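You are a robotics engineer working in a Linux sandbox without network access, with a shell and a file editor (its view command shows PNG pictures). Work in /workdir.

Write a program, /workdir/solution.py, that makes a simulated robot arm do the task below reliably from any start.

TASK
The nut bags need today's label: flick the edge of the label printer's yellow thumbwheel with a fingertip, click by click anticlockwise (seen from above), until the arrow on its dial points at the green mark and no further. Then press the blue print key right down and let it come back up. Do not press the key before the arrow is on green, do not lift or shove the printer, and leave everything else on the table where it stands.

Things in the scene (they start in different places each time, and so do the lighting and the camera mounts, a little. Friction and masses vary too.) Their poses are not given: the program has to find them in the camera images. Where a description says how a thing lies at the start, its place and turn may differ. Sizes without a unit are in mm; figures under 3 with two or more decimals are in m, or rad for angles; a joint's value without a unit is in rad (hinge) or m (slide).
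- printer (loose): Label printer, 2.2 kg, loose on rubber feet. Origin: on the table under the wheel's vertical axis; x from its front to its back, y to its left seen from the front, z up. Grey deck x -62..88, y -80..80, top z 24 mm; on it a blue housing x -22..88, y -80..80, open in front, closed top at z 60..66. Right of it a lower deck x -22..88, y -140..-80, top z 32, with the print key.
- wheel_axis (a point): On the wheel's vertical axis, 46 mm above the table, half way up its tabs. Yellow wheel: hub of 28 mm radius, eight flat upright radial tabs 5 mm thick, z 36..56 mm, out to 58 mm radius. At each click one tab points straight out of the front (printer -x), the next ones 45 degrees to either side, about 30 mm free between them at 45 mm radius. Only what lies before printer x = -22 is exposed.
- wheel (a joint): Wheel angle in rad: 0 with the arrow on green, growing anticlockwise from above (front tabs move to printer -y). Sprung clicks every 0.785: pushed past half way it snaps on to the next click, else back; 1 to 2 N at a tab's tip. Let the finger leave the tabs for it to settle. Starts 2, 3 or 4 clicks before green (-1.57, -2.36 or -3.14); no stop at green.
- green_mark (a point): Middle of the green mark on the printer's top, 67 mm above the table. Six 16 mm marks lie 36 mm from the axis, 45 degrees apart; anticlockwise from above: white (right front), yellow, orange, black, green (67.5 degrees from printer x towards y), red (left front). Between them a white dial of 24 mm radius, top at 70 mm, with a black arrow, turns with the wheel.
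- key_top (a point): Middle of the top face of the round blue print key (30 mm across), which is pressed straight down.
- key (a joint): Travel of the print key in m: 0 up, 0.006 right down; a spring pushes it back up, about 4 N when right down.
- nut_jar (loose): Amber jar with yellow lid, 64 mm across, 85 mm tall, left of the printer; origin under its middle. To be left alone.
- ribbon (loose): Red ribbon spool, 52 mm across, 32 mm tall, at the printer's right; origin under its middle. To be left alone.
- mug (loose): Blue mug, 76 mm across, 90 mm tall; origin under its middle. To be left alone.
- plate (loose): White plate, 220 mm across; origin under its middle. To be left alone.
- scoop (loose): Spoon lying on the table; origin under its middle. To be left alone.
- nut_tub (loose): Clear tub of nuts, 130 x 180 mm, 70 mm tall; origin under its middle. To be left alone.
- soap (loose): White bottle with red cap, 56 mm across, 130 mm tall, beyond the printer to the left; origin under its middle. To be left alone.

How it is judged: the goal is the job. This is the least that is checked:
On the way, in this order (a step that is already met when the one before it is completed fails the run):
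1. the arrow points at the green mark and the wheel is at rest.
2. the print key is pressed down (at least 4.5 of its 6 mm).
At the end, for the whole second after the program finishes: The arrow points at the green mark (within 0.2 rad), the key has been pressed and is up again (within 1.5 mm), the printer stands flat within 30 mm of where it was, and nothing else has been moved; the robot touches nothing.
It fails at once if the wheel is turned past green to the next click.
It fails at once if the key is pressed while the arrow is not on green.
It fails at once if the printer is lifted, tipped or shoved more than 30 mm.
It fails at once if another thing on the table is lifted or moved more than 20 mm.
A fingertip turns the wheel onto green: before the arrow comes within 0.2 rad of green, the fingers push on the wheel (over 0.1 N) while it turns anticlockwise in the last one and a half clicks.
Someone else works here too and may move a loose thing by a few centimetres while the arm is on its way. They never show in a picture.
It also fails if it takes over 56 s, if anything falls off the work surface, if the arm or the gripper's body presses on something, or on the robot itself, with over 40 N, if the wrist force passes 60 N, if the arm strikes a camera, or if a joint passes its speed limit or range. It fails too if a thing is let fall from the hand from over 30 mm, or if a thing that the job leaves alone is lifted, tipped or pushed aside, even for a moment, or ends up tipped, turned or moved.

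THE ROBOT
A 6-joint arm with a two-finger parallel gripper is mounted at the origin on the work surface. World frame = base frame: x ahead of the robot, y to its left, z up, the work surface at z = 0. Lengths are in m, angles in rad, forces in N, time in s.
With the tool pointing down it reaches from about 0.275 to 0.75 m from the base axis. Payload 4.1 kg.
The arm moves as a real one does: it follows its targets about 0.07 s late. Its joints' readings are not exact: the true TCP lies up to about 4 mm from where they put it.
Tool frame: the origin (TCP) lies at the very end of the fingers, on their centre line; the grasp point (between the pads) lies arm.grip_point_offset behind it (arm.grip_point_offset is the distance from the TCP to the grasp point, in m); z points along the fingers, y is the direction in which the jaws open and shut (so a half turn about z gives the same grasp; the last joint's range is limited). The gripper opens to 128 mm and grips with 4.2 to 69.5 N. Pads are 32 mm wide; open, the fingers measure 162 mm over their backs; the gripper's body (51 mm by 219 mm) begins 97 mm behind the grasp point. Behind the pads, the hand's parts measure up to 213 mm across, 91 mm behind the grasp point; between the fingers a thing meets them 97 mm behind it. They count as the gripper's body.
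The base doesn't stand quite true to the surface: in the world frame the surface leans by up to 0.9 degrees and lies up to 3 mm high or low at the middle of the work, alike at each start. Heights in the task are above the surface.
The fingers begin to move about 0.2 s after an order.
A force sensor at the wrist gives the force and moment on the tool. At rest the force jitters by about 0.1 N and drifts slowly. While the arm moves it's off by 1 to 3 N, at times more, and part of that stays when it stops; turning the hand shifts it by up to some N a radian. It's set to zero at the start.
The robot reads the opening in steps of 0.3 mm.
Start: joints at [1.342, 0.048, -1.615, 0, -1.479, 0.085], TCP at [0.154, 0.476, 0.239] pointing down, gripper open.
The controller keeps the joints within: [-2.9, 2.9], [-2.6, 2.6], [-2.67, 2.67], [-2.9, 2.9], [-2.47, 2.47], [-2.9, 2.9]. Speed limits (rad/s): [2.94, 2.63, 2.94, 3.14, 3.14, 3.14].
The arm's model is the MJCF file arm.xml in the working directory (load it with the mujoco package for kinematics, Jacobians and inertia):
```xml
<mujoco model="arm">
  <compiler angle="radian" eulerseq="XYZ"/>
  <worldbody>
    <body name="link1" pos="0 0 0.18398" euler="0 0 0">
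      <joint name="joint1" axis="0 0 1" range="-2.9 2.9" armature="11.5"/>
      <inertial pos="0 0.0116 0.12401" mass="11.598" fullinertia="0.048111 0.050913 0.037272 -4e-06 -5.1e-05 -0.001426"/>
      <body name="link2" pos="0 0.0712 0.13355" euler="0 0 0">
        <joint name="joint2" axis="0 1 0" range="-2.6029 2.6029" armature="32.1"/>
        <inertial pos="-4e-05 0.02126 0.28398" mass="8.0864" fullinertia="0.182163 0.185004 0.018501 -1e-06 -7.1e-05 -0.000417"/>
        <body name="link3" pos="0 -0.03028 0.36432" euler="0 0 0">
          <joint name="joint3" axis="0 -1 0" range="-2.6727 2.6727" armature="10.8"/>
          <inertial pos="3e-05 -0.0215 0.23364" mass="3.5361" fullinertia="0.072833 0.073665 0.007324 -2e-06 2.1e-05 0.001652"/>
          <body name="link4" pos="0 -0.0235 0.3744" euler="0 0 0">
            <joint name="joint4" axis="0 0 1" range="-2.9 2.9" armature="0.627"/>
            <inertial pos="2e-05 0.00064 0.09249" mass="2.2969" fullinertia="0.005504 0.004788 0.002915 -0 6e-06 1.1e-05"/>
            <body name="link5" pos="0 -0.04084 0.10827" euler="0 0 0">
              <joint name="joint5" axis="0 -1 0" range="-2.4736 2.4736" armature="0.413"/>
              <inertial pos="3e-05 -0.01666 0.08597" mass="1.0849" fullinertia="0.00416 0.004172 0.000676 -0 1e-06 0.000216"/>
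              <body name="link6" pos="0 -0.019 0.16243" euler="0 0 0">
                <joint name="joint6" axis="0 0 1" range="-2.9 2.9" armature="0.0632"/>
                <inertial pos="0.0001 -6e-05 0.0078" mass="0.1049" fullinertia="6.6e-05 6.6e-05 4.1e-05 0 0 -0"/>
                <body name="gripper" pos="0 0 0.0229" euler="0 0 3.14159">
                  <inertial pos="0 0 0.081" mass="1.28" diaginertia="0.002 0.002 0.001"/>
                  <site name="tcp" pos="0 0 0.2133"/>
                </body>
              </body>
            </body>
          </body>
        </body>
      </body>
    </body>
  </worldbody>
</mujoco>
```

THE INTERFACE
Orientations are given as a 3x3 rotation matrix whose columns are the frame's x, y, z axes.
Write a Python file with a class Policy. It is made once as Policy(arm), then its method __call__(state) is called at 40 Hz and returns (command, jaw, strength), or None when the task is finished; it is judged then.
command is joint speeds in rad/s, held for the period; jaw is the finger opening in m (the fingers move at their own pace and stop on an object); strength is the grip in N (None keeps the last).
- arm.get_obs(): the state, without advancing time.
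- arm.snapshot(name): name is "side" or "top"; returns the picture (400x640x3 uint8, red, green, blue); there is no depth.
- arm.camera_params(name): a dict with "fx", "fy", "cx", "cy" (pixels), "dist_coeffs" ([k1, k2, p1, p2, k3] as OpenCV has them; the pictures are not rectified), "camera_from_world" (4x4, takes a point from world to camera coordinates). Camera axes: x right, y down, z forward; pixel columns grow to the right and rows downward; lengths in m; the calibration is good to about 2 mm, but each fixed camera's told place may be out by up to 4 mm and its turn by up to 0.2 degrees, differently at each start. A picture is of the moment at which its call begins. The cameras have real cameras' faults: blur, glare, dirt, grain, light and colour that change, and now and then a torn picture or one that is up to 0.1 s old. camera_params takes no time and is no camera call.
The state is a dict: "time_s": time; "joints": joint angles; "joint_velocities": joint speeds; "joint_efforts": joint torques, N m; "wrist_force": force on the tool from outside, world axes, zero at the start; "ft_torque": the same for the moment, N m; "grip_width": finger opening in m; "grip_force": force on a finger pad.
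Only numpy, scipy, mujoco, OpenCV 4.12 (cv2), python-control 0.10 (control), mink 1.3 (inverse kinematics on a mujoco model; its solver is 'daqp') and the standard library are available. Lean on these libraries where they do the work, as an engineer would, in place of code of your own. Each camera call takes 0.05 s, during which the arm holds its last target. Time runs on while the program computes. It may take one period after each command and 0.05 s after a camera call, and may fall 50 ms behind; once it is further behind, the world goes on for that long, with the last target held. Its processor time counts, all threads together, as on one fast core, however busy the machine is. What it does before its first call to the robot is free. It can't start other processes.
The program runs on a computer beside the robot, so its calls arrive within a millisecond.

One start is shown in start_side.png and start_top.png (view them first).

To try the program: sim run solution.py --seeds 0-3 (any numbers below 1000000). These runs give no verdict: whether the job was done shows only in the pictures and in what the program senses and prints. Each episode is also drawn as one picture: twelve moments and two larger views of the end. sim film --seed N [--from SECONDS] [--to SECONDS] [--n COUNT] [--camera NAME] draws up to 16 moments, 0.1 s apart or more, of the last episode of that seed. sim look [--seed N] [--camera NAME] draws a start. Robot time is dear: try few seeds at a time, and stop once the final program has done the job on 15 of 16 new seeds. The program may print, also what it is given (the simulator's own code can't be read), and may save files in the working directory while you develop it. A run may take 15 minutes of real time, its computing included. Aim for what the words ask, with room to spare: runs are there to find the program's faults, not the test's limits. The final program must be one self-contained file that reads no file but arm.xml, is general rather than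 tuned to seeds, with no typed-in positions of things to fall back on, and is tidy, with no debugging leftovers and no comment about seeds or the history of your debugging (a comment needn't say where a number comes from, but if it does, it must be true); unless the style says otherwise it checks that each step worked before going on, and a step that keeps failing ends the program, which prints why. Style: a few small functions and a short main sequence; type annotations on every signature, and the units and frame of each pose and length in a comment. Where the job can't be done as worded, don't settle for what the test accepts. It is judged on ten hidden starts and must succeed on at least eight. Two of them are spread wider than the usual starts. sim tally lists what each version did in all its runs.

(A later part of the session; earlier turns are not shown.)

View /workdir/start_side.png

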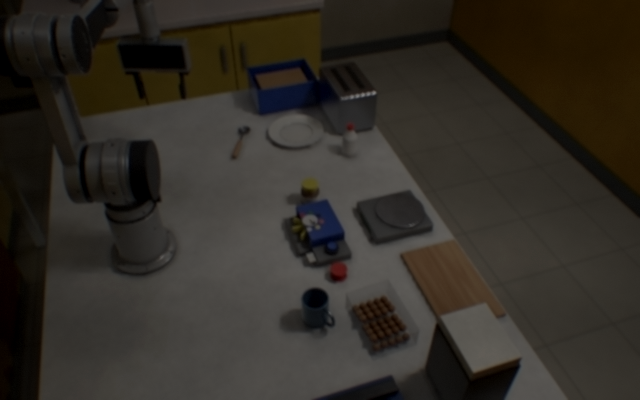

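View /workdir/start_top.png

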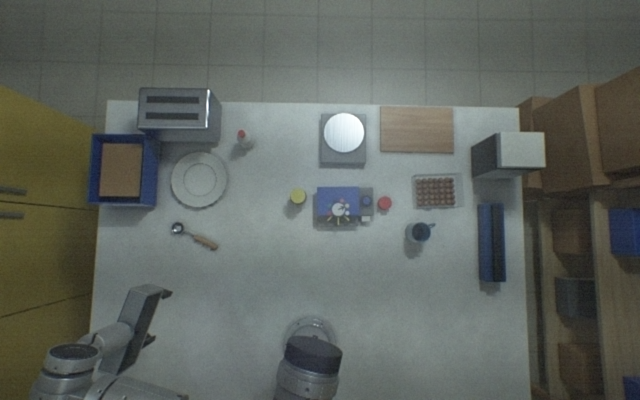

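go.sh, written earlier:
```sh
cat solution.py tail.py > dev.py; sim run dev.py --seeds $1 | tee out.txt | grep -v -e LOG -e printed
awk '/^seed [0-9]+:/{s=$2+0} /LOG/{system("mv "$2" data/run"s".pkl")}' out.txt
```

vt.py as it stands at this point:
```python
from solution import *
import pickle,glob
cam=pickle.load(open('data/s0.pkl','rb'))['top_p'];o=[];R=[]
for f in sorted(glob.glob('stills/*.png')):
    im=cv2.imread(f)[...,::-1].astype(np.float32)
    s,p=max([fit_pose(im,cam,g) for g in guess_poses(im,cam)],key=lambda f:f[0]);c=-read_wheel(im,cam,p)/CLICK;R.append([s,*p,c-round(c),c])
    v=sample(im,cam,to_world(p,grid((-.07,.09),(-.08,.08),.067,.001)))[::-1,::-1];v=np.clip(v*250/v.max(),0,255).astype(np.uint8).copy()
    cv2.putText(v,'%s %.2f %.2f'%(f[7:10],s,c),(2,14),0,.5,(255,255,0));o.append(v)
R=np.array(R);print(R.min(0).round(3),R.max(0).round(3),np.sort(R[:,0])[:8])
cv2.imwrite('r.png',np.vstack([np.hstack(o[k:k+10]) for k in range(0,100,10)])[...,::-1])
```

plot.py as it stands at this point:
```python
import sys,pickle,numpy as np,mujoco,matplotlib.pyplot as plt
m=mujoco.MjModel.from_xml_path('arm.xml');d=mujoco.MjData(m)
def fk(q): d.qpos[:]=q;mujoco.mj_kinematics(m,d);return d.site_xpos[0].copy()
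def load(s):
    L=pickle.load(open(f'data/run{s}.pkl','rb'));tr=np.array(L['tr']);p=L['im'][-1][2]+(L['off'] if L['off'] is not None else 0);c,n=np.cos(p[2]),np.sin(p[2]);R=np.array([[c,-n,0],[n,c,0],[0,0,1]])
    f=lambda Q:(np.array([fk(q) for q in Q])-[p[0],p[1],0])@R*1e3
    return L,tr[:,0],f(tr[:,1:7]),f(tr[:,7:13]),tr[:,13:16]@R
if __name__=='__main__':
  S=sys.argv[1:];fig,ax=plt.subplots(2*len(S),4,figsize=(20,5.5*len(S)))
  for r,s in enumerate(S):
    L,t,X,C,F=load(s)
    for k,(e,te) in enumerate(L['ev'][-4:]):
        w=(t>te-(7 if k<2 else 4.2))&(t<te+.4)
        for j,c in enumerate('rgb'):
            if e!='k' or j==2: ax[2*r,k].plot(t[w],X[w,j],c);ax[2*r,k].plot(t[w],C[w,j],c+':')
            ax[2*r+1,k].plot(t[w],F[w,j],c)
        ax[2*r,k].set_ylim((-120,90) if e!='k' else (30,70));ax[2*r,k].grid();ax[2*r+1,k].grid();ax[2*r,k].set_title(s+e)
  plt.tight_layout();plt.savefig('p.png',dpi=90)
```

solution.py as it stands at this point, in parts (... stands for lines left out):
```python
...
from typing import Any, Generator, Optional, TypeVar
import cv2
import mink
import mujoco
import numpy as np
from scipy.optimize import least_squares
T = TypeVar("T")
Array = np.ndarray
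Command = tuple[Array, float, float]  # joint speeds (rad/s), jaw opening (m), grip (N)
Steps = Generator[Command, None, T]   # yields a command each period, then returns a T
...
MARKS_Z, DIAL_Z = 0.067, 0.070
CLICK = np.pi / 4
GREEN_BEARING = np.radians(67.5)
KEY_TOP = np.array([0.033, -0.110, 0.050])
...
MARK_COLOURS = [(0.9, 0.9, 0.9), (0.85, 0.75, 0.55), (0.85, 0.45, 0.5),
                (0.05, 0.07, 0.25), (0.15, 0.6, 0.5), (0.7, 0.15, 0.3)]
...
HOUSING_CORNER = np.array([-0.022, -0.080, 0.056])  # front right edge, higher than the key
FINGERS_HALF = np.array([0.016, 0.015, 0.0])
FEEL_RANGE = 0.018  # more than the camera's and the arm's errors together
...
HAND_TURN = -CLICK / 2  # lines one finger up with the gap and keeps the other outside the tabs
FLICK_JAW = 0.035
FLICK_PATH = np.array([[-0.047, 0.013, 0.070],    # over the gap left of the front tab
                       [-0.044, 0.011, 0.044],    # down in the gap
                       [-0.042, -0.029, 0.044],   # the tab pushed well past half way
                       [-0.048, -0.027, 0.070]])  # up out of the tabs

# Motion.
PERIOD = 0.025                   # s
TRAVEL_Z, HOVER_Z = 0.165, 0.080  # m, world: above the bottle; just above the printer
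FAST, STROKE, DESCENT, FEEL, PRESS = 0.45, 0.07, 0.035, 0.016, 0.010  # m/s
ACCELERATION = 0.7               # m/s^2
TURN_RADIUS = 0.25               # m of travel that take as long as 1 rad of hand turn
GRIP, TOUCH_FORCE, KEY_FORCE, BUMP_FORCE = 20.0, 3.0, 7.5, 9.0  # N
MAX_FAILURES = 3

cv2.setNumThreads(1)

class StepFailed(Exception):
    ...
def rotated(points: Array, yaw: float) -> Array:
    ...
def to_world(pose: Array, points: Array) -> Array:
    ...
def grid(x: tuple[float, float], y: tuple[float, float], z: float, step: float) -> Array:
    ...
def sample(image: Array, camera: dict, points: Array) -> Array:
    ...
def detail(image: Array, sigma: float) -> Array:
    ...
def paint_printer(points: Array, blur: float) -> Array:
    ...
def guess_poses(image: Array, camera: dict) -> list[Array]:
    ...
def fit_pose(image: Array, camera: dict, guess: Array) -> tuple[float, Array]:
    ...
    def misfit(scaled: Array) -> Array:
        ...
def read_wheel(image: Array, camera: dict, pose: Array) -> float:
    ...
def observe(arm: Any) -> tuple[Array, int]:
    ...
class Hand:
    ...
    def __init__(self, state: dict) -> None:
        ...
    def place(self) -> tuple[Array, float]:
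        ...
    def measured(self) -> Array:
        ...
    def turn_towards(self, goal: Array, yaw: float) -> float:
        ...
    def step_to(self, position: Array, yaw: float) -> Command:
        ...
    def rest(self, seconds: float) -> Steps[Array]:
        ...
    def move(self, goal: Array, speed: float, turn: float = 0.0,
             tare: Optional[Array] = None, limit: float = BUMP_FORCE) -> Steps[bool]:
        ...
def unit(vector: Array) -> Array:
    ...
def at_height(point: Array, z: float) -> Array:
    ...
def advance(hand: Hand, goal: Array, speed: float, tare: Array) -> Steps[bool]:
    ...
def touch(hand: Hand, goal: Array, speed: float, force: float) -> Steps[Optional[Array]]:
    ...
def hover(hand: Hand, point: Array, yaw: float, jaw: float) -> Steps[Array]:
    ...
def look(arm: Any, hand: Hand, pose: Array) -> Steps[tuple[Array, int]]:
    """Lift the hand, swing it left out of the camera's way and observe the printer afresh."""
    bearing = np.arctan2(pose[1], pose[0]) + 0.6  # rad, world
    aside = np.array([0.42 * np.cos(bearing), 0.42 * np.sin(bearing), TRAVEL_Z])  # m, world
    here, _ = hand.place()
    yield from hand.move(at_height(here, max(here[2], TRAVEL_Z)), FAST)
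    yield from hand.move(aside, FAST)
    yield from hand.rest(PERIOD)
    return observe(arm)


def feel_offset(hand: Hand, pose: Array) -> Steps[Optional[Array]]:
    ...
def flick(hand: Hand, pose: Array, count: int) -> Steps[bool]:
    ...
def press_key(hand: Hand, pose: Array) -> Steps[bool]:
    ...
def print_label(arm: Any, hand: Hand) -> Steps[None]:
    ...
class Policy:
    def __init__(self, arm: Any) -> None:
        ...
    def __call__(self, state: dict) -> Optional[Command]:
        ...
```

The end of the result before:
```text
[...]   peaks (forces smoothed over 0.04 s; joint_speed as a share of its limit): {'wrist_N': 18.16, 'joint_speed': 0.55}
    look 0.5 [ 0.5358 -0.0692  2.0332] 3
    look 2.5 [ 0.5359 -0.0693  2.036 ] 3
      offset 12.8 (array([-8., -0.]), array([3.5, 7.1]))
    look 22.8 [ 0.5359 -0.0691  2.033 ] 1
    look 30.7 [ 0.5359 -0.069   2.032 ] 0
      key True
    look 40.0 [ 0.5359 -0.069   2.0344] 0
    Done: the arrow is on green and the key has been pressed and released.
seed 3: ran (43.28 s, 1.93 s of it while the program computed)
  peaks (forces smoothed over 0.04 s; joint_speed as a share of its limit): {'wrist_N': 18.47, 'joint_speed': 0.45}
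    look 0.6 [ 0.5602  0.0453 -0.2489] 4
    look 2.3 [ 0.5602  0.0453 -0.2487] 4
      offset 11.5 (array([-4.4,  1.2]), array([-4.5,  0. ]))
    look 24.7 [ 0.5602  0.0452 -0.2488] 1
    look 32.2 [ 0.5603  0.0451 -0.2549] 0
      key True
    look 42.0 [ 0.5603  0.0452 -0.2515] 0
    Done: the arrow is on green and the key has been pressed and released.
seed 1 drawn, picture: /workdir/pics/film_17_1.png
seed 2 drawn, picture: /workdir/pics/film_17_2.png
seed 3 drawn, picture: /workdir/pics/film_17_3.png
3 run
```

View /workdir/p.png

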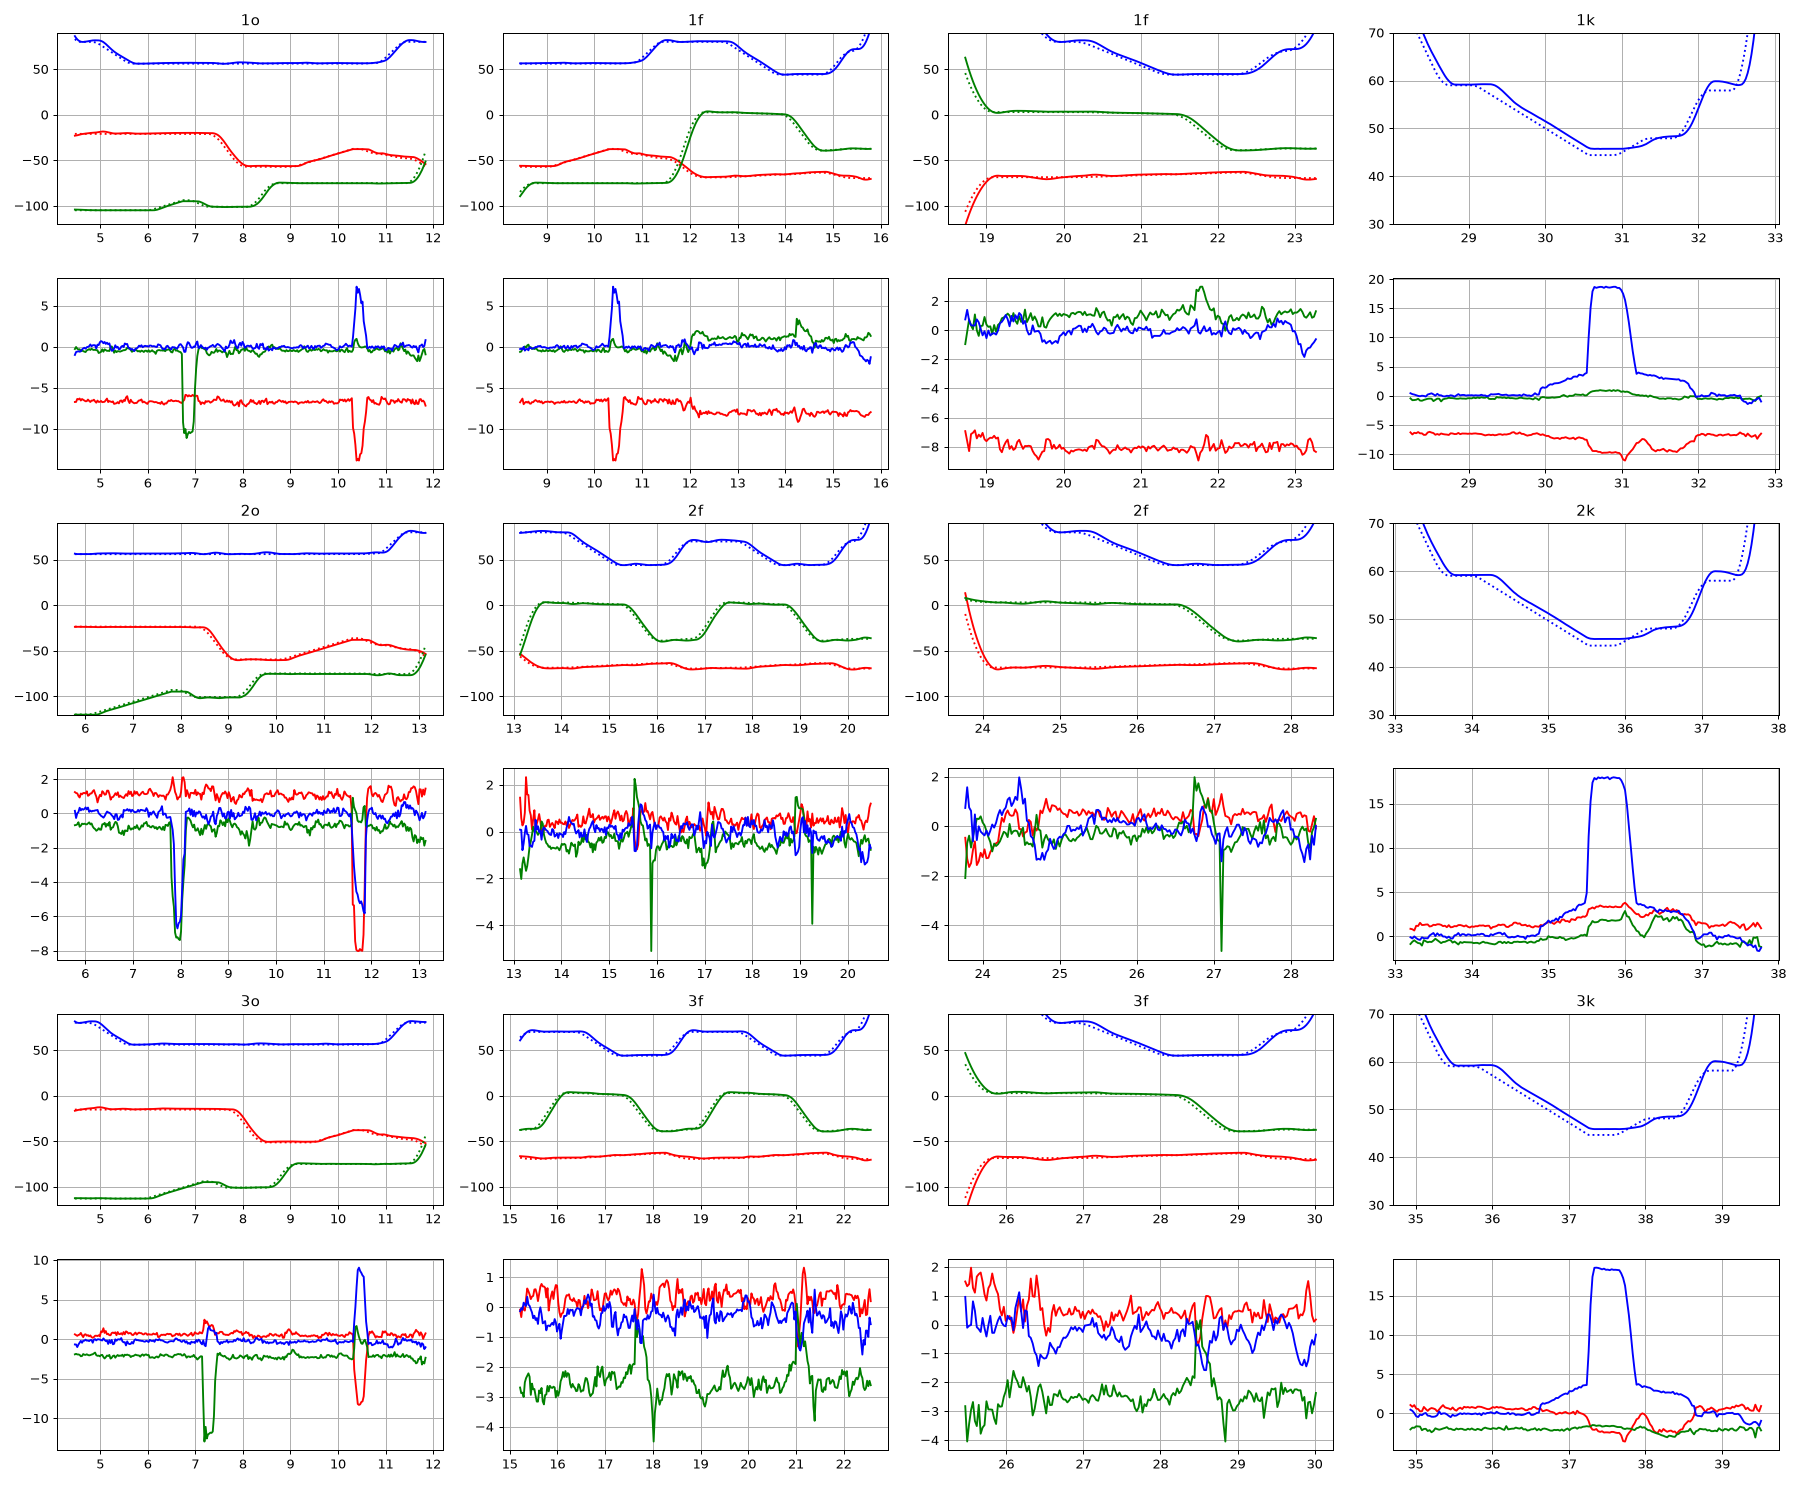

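```bash
cd /workdir; cat > vt2.py <<'E'
from solution import *
import pickle,glob
cam=pickle.load(open('data/s0.pkl','rb'))['top_p'];o=[];reach=[]
for f in sorted(glob.glob('stills/*.png')):
    im=cv2.imread(f)[...,::-1].astype(np.float32)
    s,p=max([fit_pose(im,cam,g) for g in guess_poses(im,cam)],key=lambda f:f[0])
    v=sample(im,cam,to_world(p,grid((-.2,.14),(-.25,.19),.067,.0025)))[::-1,::-1];v=np.clip(v*250/v.max(),0,255).astype(np.uint8).copy()
    px=lambda x,y:(int((190-y)/2.5),int((140-x)/2.5))
    cv2.rectangle(v,px(-40,40),px(-98,-76),(255,0,255));cv2.rectangle(v,px(-4,-60),px(-72,-128),(255,0,255))
    r=np.linalg.norm(to_world(p,np.array([KEY_TOP,[-.056,-.1,0],[-.07,0,0]]))[:,:2],axis=1);reach.append((r.max().round(3),r.min().round(3),f[7:10],p.round(2).tolist()))
    cv2.putText(v,f[7:10],(2,12),0,.4,(0,0,0));o.append(v)
print(sorted(reach)[-4:],sorted(reach)[:2],sorted(reach,key=lambda r:r[3][1])[:3])
cv2.imwrite('r.png',np.vstack([np.hstack(o[k:k+10]) for k in range(0,100,10)])[...,::-1])
E
python3 vt2.py
```

View /workdir/r.png

```text
[(np.float64(0.726), np.float64(0.576), '165', [0.62, 0.11, 0.85]), (np.float64(0.732), np.float64(0.642), '105', [0.62, 0.03, 1.88]), (np.float64(0.752), np.float64(0.693), '169', [0.64, 0.1, 2.67]), (np.float64(0.763), np.float64(0.7), '153', [0.65, 0.13, 2.79])] [(np.float64(0.422), np.float64(0.345), '196', [0.44, 0.03, -0.55]), (np.float64(0.427), np.float64(0.36), '176', [0.47, -0.0, -0.79])] [(np.float64(0.609), np.float64(0.502), '110', [0.47, -0.26, 2.79]), (np.float64(0.664), np.float64(0.576), '197', [0.56, -0.2, 2.76]), (np.float64(0.591), np.float64(0.483), '150', [0.52, -0.19, -0.4])]
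```

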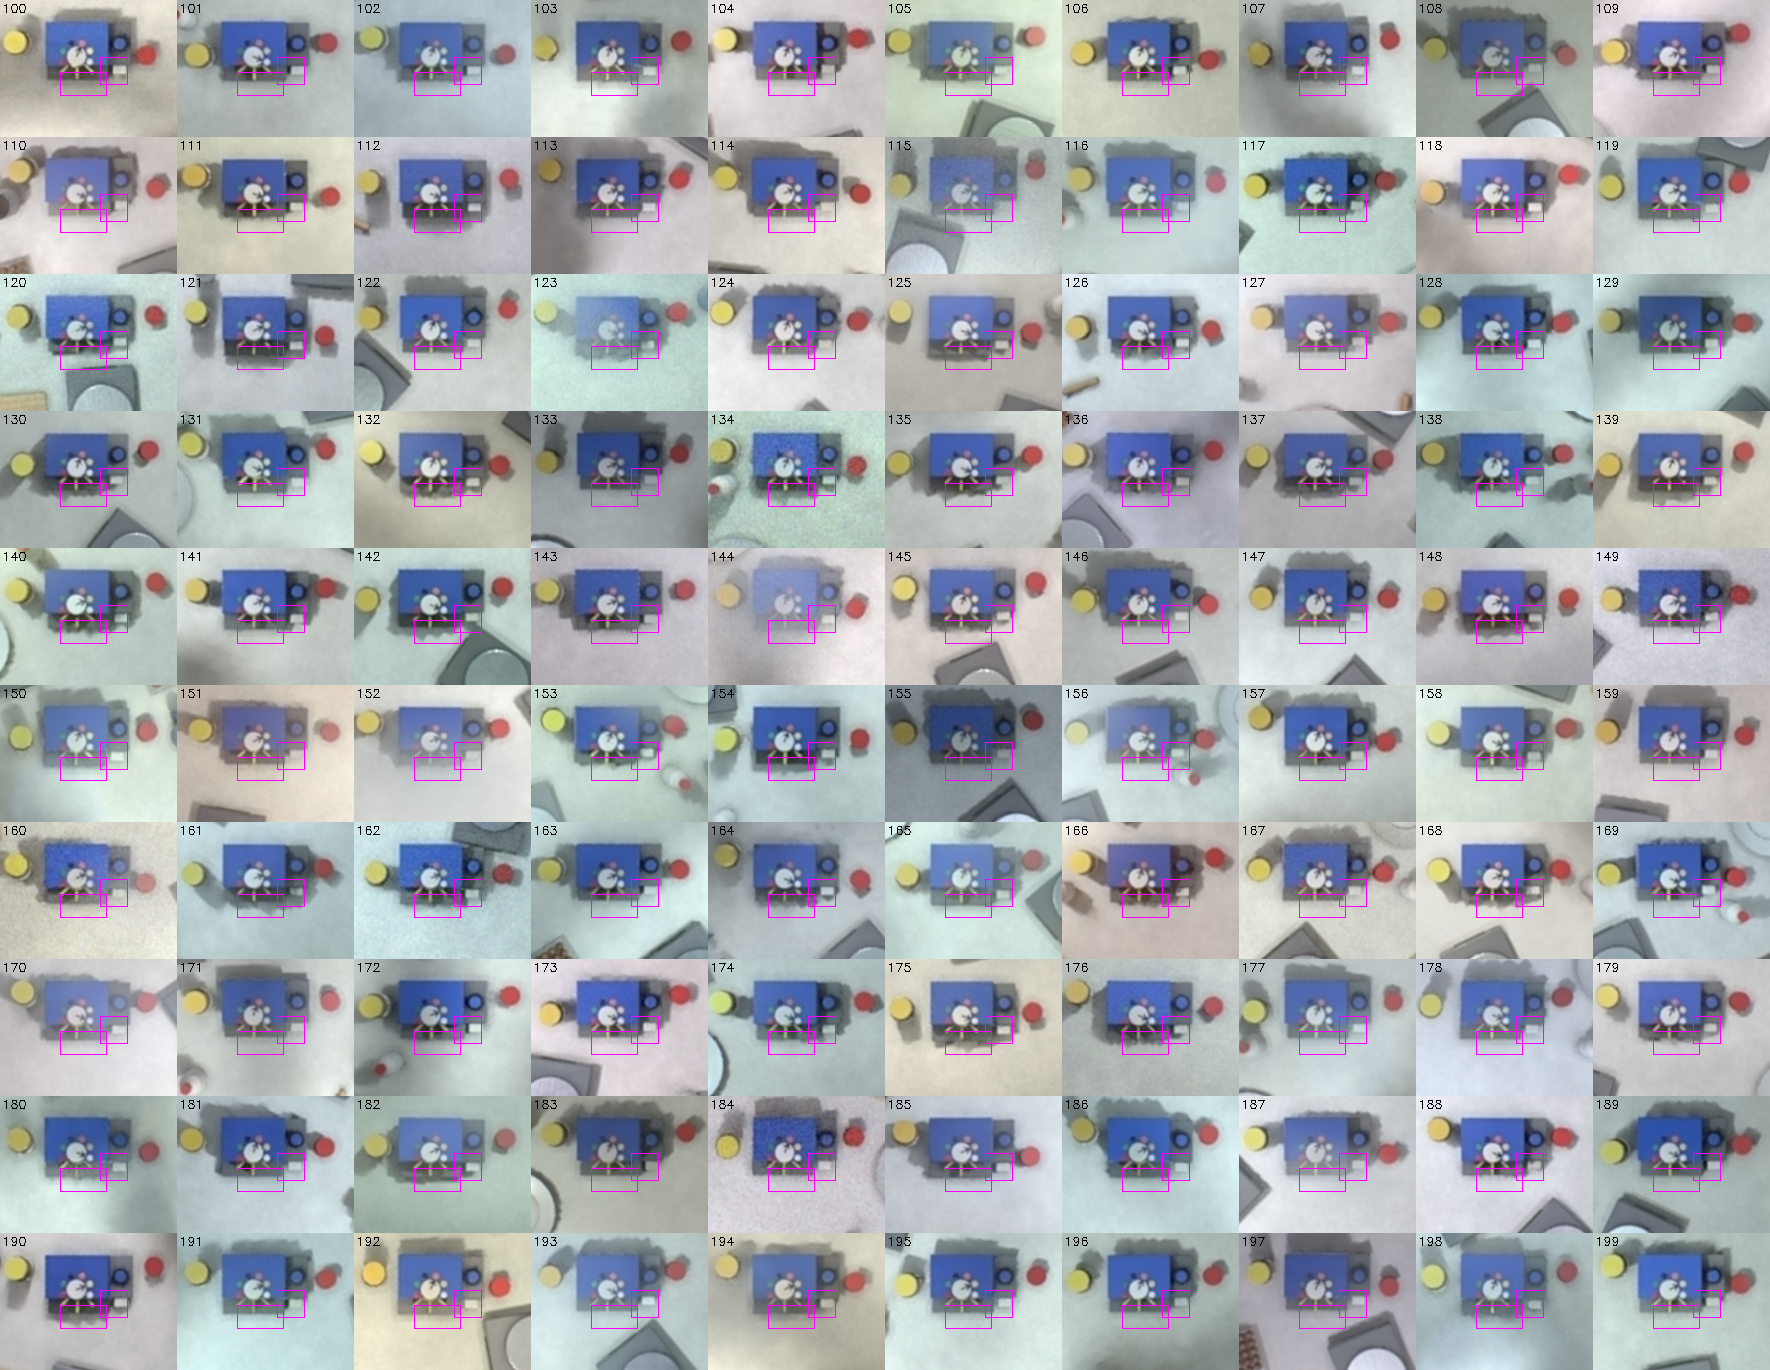

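```bash
cd /workdir; cat > ed.py <<'E'
s=open('solution.py').read()
def rep(a,b):
    global s
    assert a in s,a
    s=s.replace(a,b)
rep('hand.move(aside, FAST)','hand.move(aside, FAST, hand.turn_towards(at_height(pose, 0.0), pose[2]))')
rep('= 0.45, 0.07','= 0.55, 0.07');rep('ACCELERATION = 0.7','ACCELERATION = 1.0')
open('solution.py','w').write(s)
E
python3 ed.py; sh go.sh 110,120,142,153,156,196; python3 plot.py 120 153 156
```

View /workdir/p.png

```text
seed 110: ran (41.56 s, 1.88 s of it while the program computed)
  peaks (forces smoothed over 0.04 s; joint_speed as a share of its limit): {'wrist_N': 21.83, 'joint_speed': 0.48}
    look 0.5 [ 0.4702 -0.2325  2.7937] 4
    look 2.6 [ 0.4702 -0.2325  2.7933] 4
      offset 11.3 (array([5.1, 3. ]), array([-3.7, -4.6]))
    look 24.3 [ 0.4704 -0.2323  2.7989] 1
    look 31.6 [ 0.4703 -0.2322  2.7951] 0
      key True
    look 40.3 [ 0.4703 -0.2323  2.7925] 0
    Done: the arrow is on green and the key has been pressed and released.
seed 120: ran (39.06 s, 1.98 s of it while the program computed)
  peaks (forces smoothed over 0.04 s; joint_speed as a share of its limit): {'wrist_N': 18.56, 'joint_speed': 0.45}
    look 0.5 [ 0.5913 -0.1715  3.06  ] 3
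    look 2.5 [ 0.5912 -0.1716  3.0564] 3
      offset 11.6 (array([-3.5,  7. ]), array([ 4.1, -6.7]))
    look 21.4 [ 0.5912 -0.1715  3.0592] 1
    look 28.9 [ 0.591  -0.1714  3.0521] 0
      key True
    look 37.8 [ 0.5912 -0.1714  3.0531] 0
    Done: the arrow is on green and the key has been pressed and released.
seed 142: ran (43.26 s, 1.88 s of it while the program computed)
  peaks (forces smoothed over 0.04 s; joint_speed as a share of its limit): {'wrist_N': 16.87, 'joint_speed': 0.47}
    look 0.6 [ 0.5679 -0.0528  2.197 ] 4
    look 2.8 [ 0.5678 -0.0528  2.1949] 4
      offset 12.2 (array([-1.7, -5. ]), array([-3. ,  4.3]))
    look 25.4 [ 0.568  -0.0528  2.1983] 1
    look 32.9 [ 0.568  -0.0527  2.1956] 0
      key True
    look 42.0 [ 0.568  -0.0527  2.1959] 0
    Done: the arrow is on green and the key has been pressed and released.
seed 153: ran (37.11 s, 1.96 s of it while the program computed)
  peaks (forces smoothed over 0.04 s; joint_speed as a share of its limit): {'wrist_N': 16.24, 'joint_speed': 0.56}
    look 0.6 [0.6442 0.1501 2.8141] 2
    look 2.4 [0.6443 0.1501 2.8143] 2
      offset 12.2 (array([-3.2, -1.7]), array([2.4, 2.7]))
    look 18.8 [0.6442 0.1502 2.8117] 1
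    look 26.6 [0.6441 0.1503 2.8107] 0
      key True
    look 35.8 [0.6441 0.1503 2.8109] 0
    Done: the arrow is on green and the key has been pressed and released.
seed 156: ran (39.98 s, 1.86 s of it while the program computed)
  peaks (forces smoothed over 0.04 s; joint_speed as a share of its limit): {'wrist_N': 16.66, 'joint_speed': 0.5}
    look 0.6 [0.6137 0.1296 2.7847] 3
    look 2.5 [0.6137 0.1296 2.7844] 3
      offset 12.1 (array([-5.2,  5.3]), array([ 6.7, -3.1]))
    look 22.0 [0.6136 0.1298 2.7842] 1
    look 29.7 [0.6136 0.1298 2.7815] 0
      key True
    look 38.7 [0.6136 0.1298 2.7816] 0
    Done: the arrow is on green and the key has been pressed and released.
seed 196: ran (35.08 s, 2.01 s of it while the program computed)
  peaks (forces smoothed over 0.04 s; joint_speed as a share of its limit): {'wrist_N': 22.62, 'joint_speed': 0.49}
    look 0.6 [ 0.4581  0.0368 -0.5619] 2
    look 2.6 [ 0.458   0.0366 -0.5576] 2
      offset 11.4 (array([-4.,  1.]), array([-3.9, -1.2]))
    look 17.7 [ 0.4581  0.0365 -0.5588] 1
    look 24.7 [ 0.4581  0.0363 -0.5634] 0
      key True
    look 33.8 [ 0.4581  0.0363 -0.5627] 0
    Done: the arrow is on green and the key has been pressed and released.
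seed 110 drawn, picture: /workdir/pics/film_23_110.png
seed 120 drawn, picture: /workdir/pics/film_23_120.png
seed 142 drawn, picture: /workdir/pics/film_23_142.png
seed 153 drawn, picture: /workdir/pics/film_23_153.png
seed 156 drawn, picture: /workdir/pics/film_23_156.png
seed 196 drawn, picture: /workdir/pics/film_23_196.png
6 run
```

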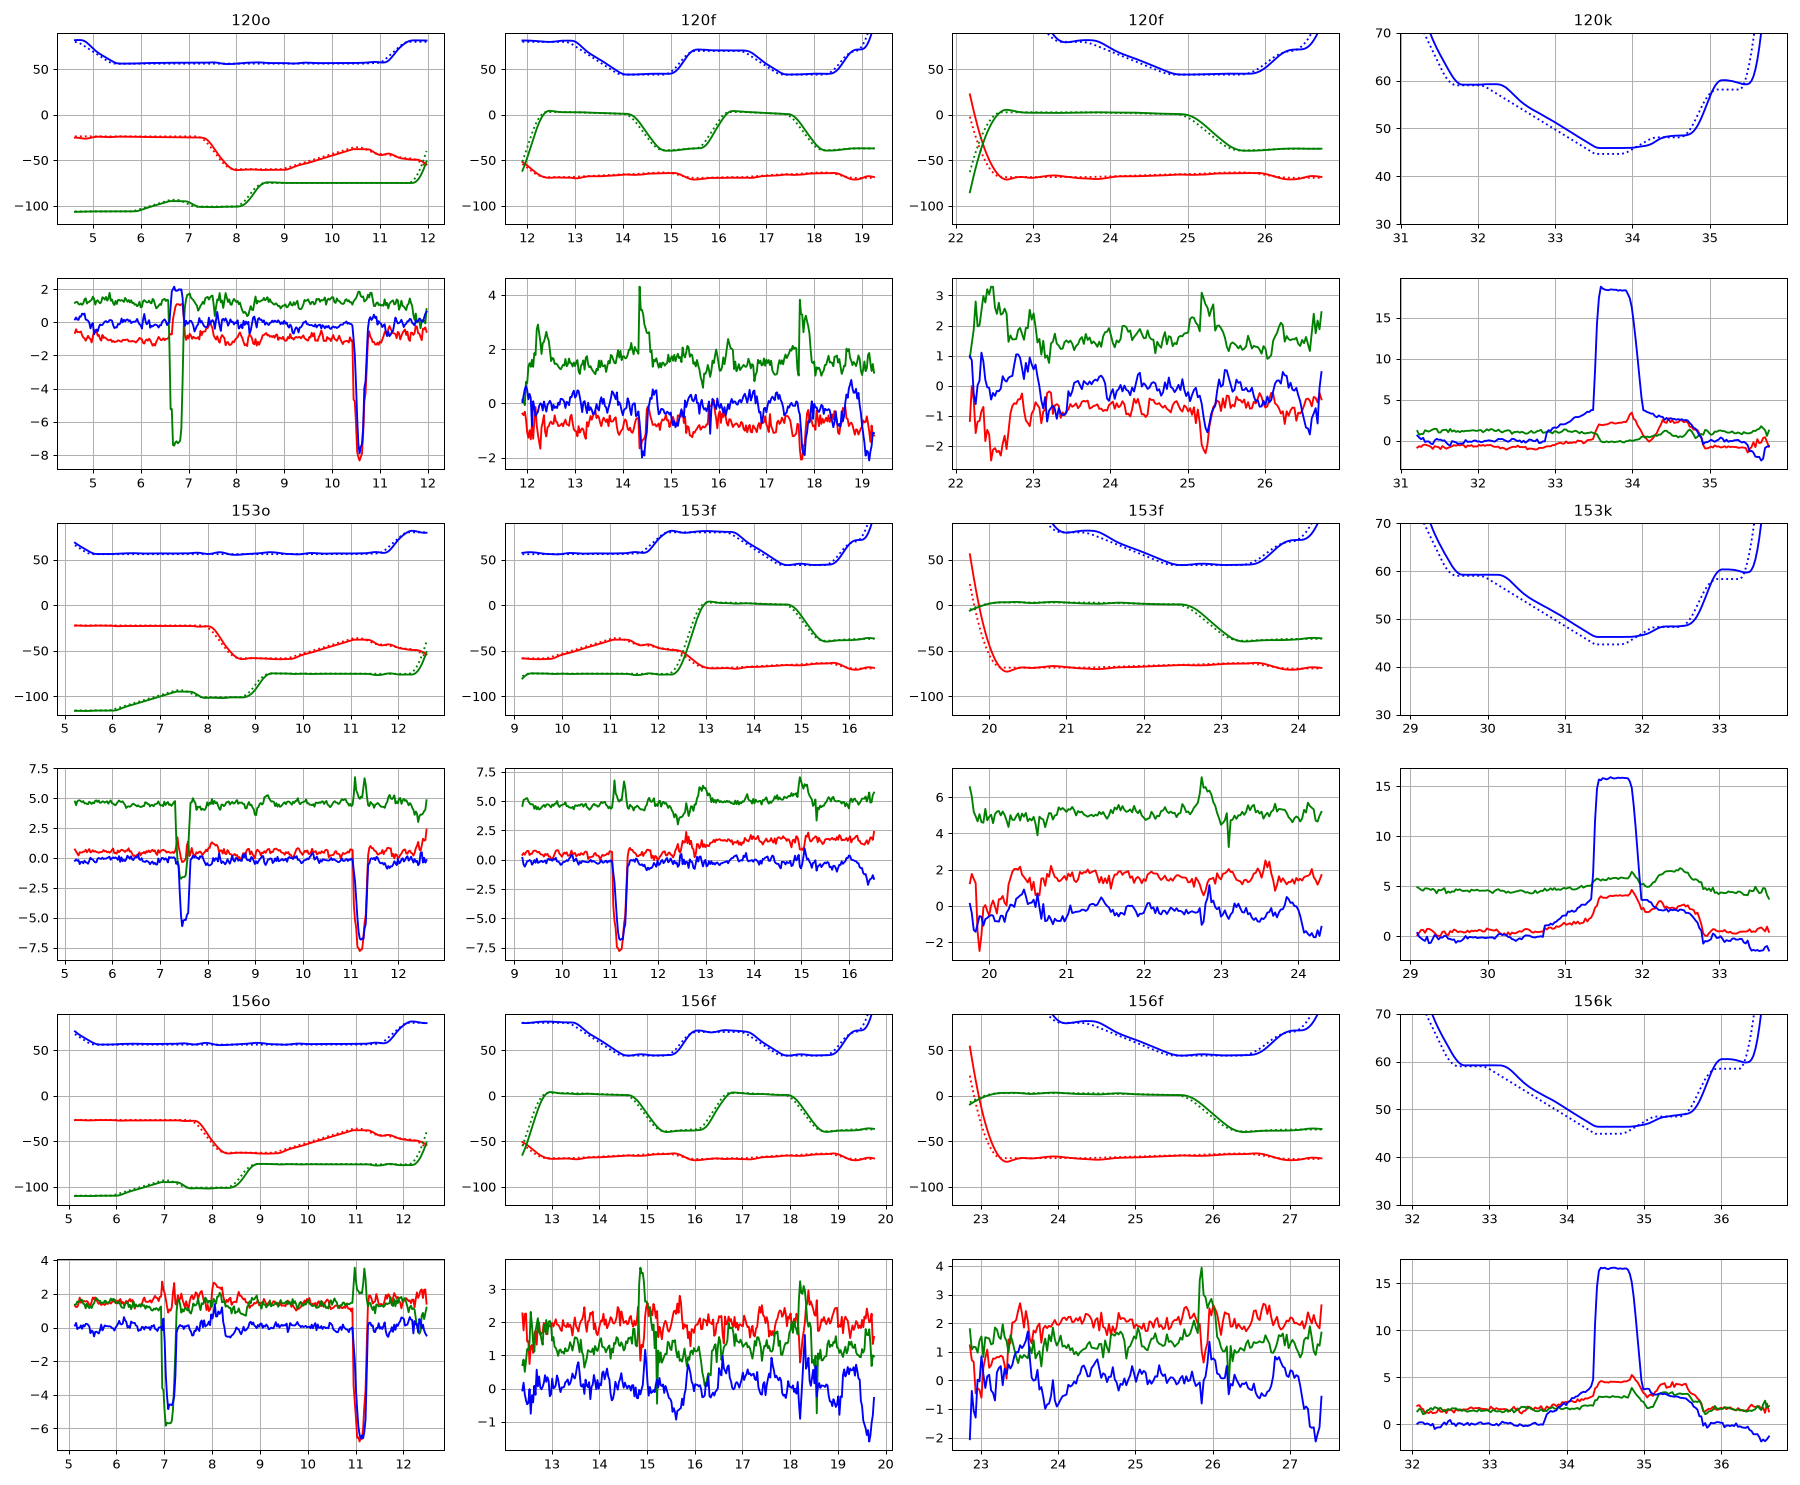

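```bash
cd /workdir; cat > diff.py <<'E'
import sys,pickle,numpy as np,cv2
o=[]
for s in sys.argv[1:]:
    L=pickle.load(open(f'data/run{s}.pkl','rb'));a,b=[cv2.GaussianBlur(L['im'][k][1][100:290,150:480].astype(np.float32).mean(2),(0,0),.6) for k in(0,-1)]
    a*=160/np.median(a);b*=np.median(a/b);v=np.clip(np.dstack([a,a,b]),0,255).astype(np.uint8);v=cv2.resize(v,None,fx=1.4,fy=1.4);cv2.putText(v,s,(4,16),0,.6,(0,255,255));o.append(v)
while len(o)%4:o.append(o[0]*0)
cv2.imwrite('d.png',np.vstack([np.hstack(o[k:k+4]) for k in range(0,len(o),4)]))
E
python3 diff.py 0 1 2 3 110 120 142 153 156 196
cp tail.py tail0.py; cat >> tail.py <<'E'
_o2=observe
def observe(arm):
    p,c=_o2(arm)
    if arm.get_obs()['time_s']<4:
        d={4:[.028,0,0],3:[-.005,.03,0],2:[-.025,-.01,0]}[c]; p=p+rotated(np.array(d),p[2])
    return p,c
E
sh go.sh 100,101,107; cp tail0.py tail.py
```

View /workdir/d.png

```text
seed 100: ran (43.83 s, 2.36 s of it while the program computed)
  peaks (forces smoothed over 0.04 s; joint_speed as a share of its limit): {'wrist_N': 21.5, 'joint_speed': 0.5}
    look 0.6 [ 0.468   0.0328 -0.0092] 2
    look 2.4 [ 0.4681  0.0327 -0.0054] 2
      offset 8.0 None
    look 10.4 [ 0.4682  0.0327 -0.0059] 2
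      offset 19.9 (array([-1.1,  4.5]), array([-1.1,  4.5]))
    look 26.2 [ 0.4681  0.0327 -0.0047] 1
    look 33.3 [ 0.4681  0.0326 -0.006 ] 0
      key True
    look 42.5 [ 0.4681  0.0327 -0.0031] 0
    Done: the arrow is on green and the key has been pressed and released.
seed 101: ran (50.57 s, 2.19 s of it while the program computed)
  peaks (forces smoothed over 0.04 s; joint_speed as a share of its limit): {'wrist_N': 27.36, 'joint_speed': 0.49}
    look 0.5 [ 0.5456  0.0847 -0.5334] 4
    look 2.5 [ 0.5455  0.0847 -0.5333] 4
      offset 8.8 None
    look 11.2 [ 0.5471  0.0868 -0.5421] 4
      offset 19.9 (array([-4. , -1.4]), array([-2.7, -3.2]))
    look 32.9 [ 0.547   0.0866 -0.5421] 1
    look 40.0 [ 0.547   0.0866 -0.542 ] 0
      key True
    look 49.3 [ 0.5471  0.0866 -0.5431] 0
    Done: the arrow is on green and the key has been pressed and released.
seed 107: ran (44.58 s, 2.31 s of it while the program computed)
  peaks (forces smoothed over 0.04 s; joint_speed as a share of its limit): {'wrist_N': 51.03, 'joint_speed': 0.47}
    look 0.5 [ 0.5173  0.0076 -0.2281] 3
    look 2.4 [ 0.5173  0.0076 -0.2275] 3
      offset 5.6 None
    look 8.1 [ 0.5173  0.0076 -0.2273] 3
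      offset 17.2 (array([-4.3,  4.4]), array([-5.2,  3.4]))
    look 26.9 [ 0.5174  0.0074 -0.2288] 1
    look 34.0 [ 0.5174  0.0074 -0.2312] 0
      key True
    look 43.3 [ 0.5175  0.0074 -0.2314] 0
    Done: the arrow is on green and the key has been pressed and released.
seed 100 drawn, picture: /workdir/pics/film_26_100.png
seed 101 drawn, picture: /workdir/pics/film_26_101.png
seed 107 drawn, picture: /workdir/pics/film_26_107.png
3 run
```

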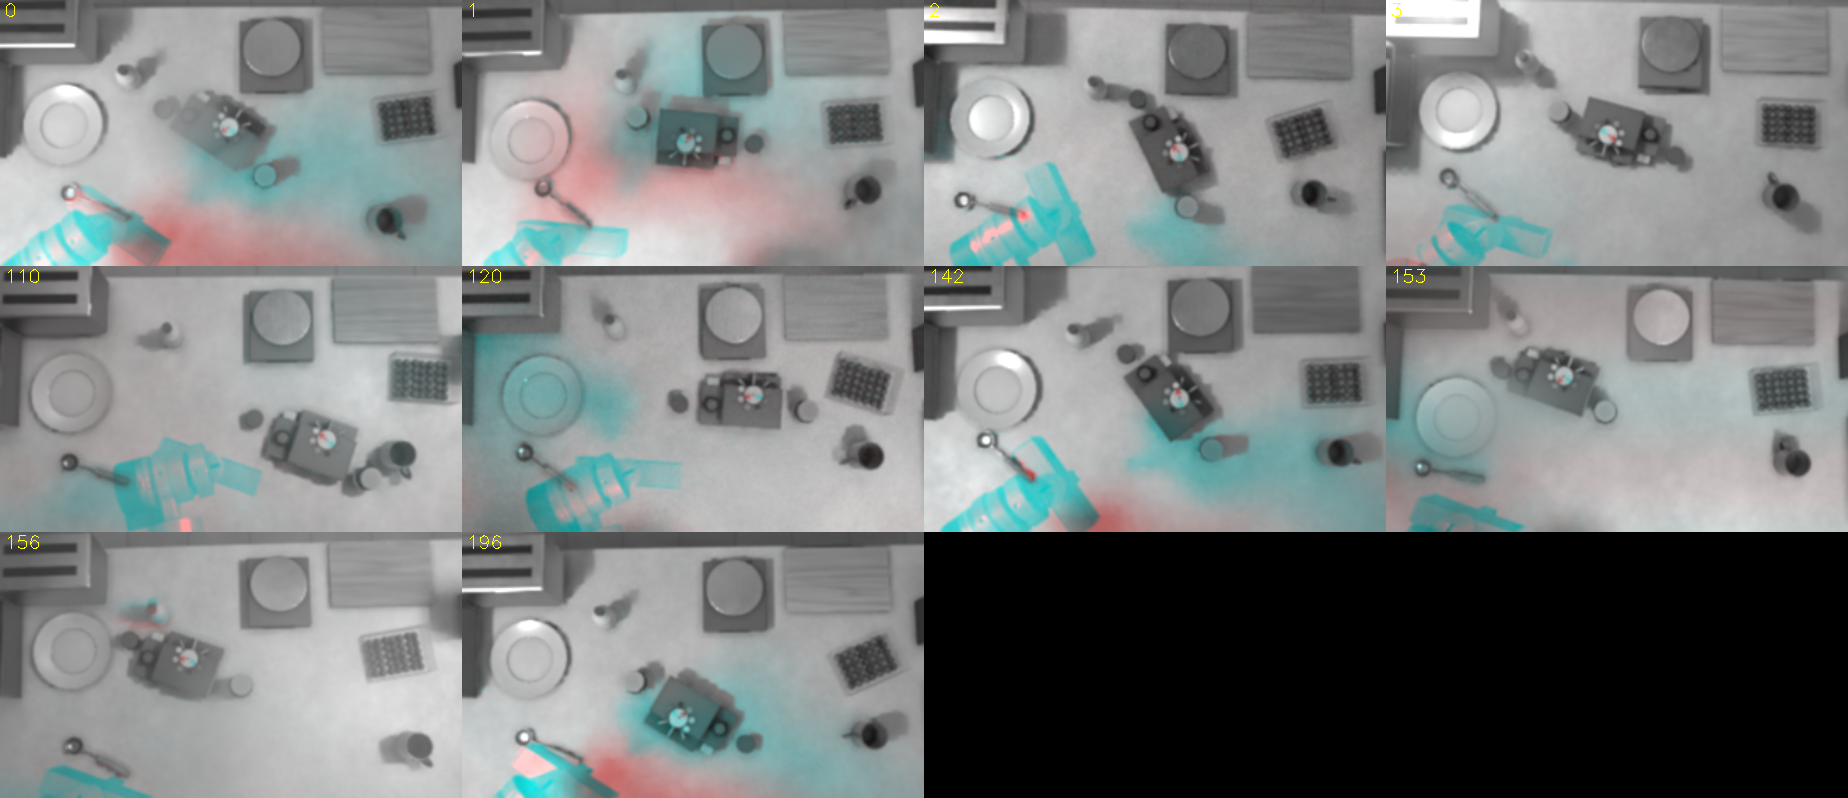

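```bash
cd /workdir; p=$(sim film --seed 156 --from 2 --to 13 --n 12 --camera side | grep -o '/workdir.*png'); cp $p f.png; cat > b.py <<'E'
from solution import *
import pickle
L=pickle.load(open('data/run156.pkl','rb'));o=[]
for t,im,p,c in L['im']:
    v=sample(im.astype(np.float32),L['cam'],to_world(L['im'][0][2],grid((-.18,.1),(-.24,-.02),.04,.0007)))[::-1,::-1];v=np.clip((v-40)*280/(v.max()-40),0,255).astype(np.uint8).copy()
    for x in range(-160,100,20):
        for y in range(-220,-20,20): cv2.circle(v,(int((-20-y)/.7),int((100-x)/.7)),2 if x==0 or y==-100 else 0,(255,0,0))
    cv2.putText(v,'%.1f'%t,(2,14),0,.5,(255,255,0));o.append(v)
cv2.imwrite('r.png',np.hstack(o)[...,::-1])
E
python3 b.py
```

View /workdir/r.png

View /workdir/f.png

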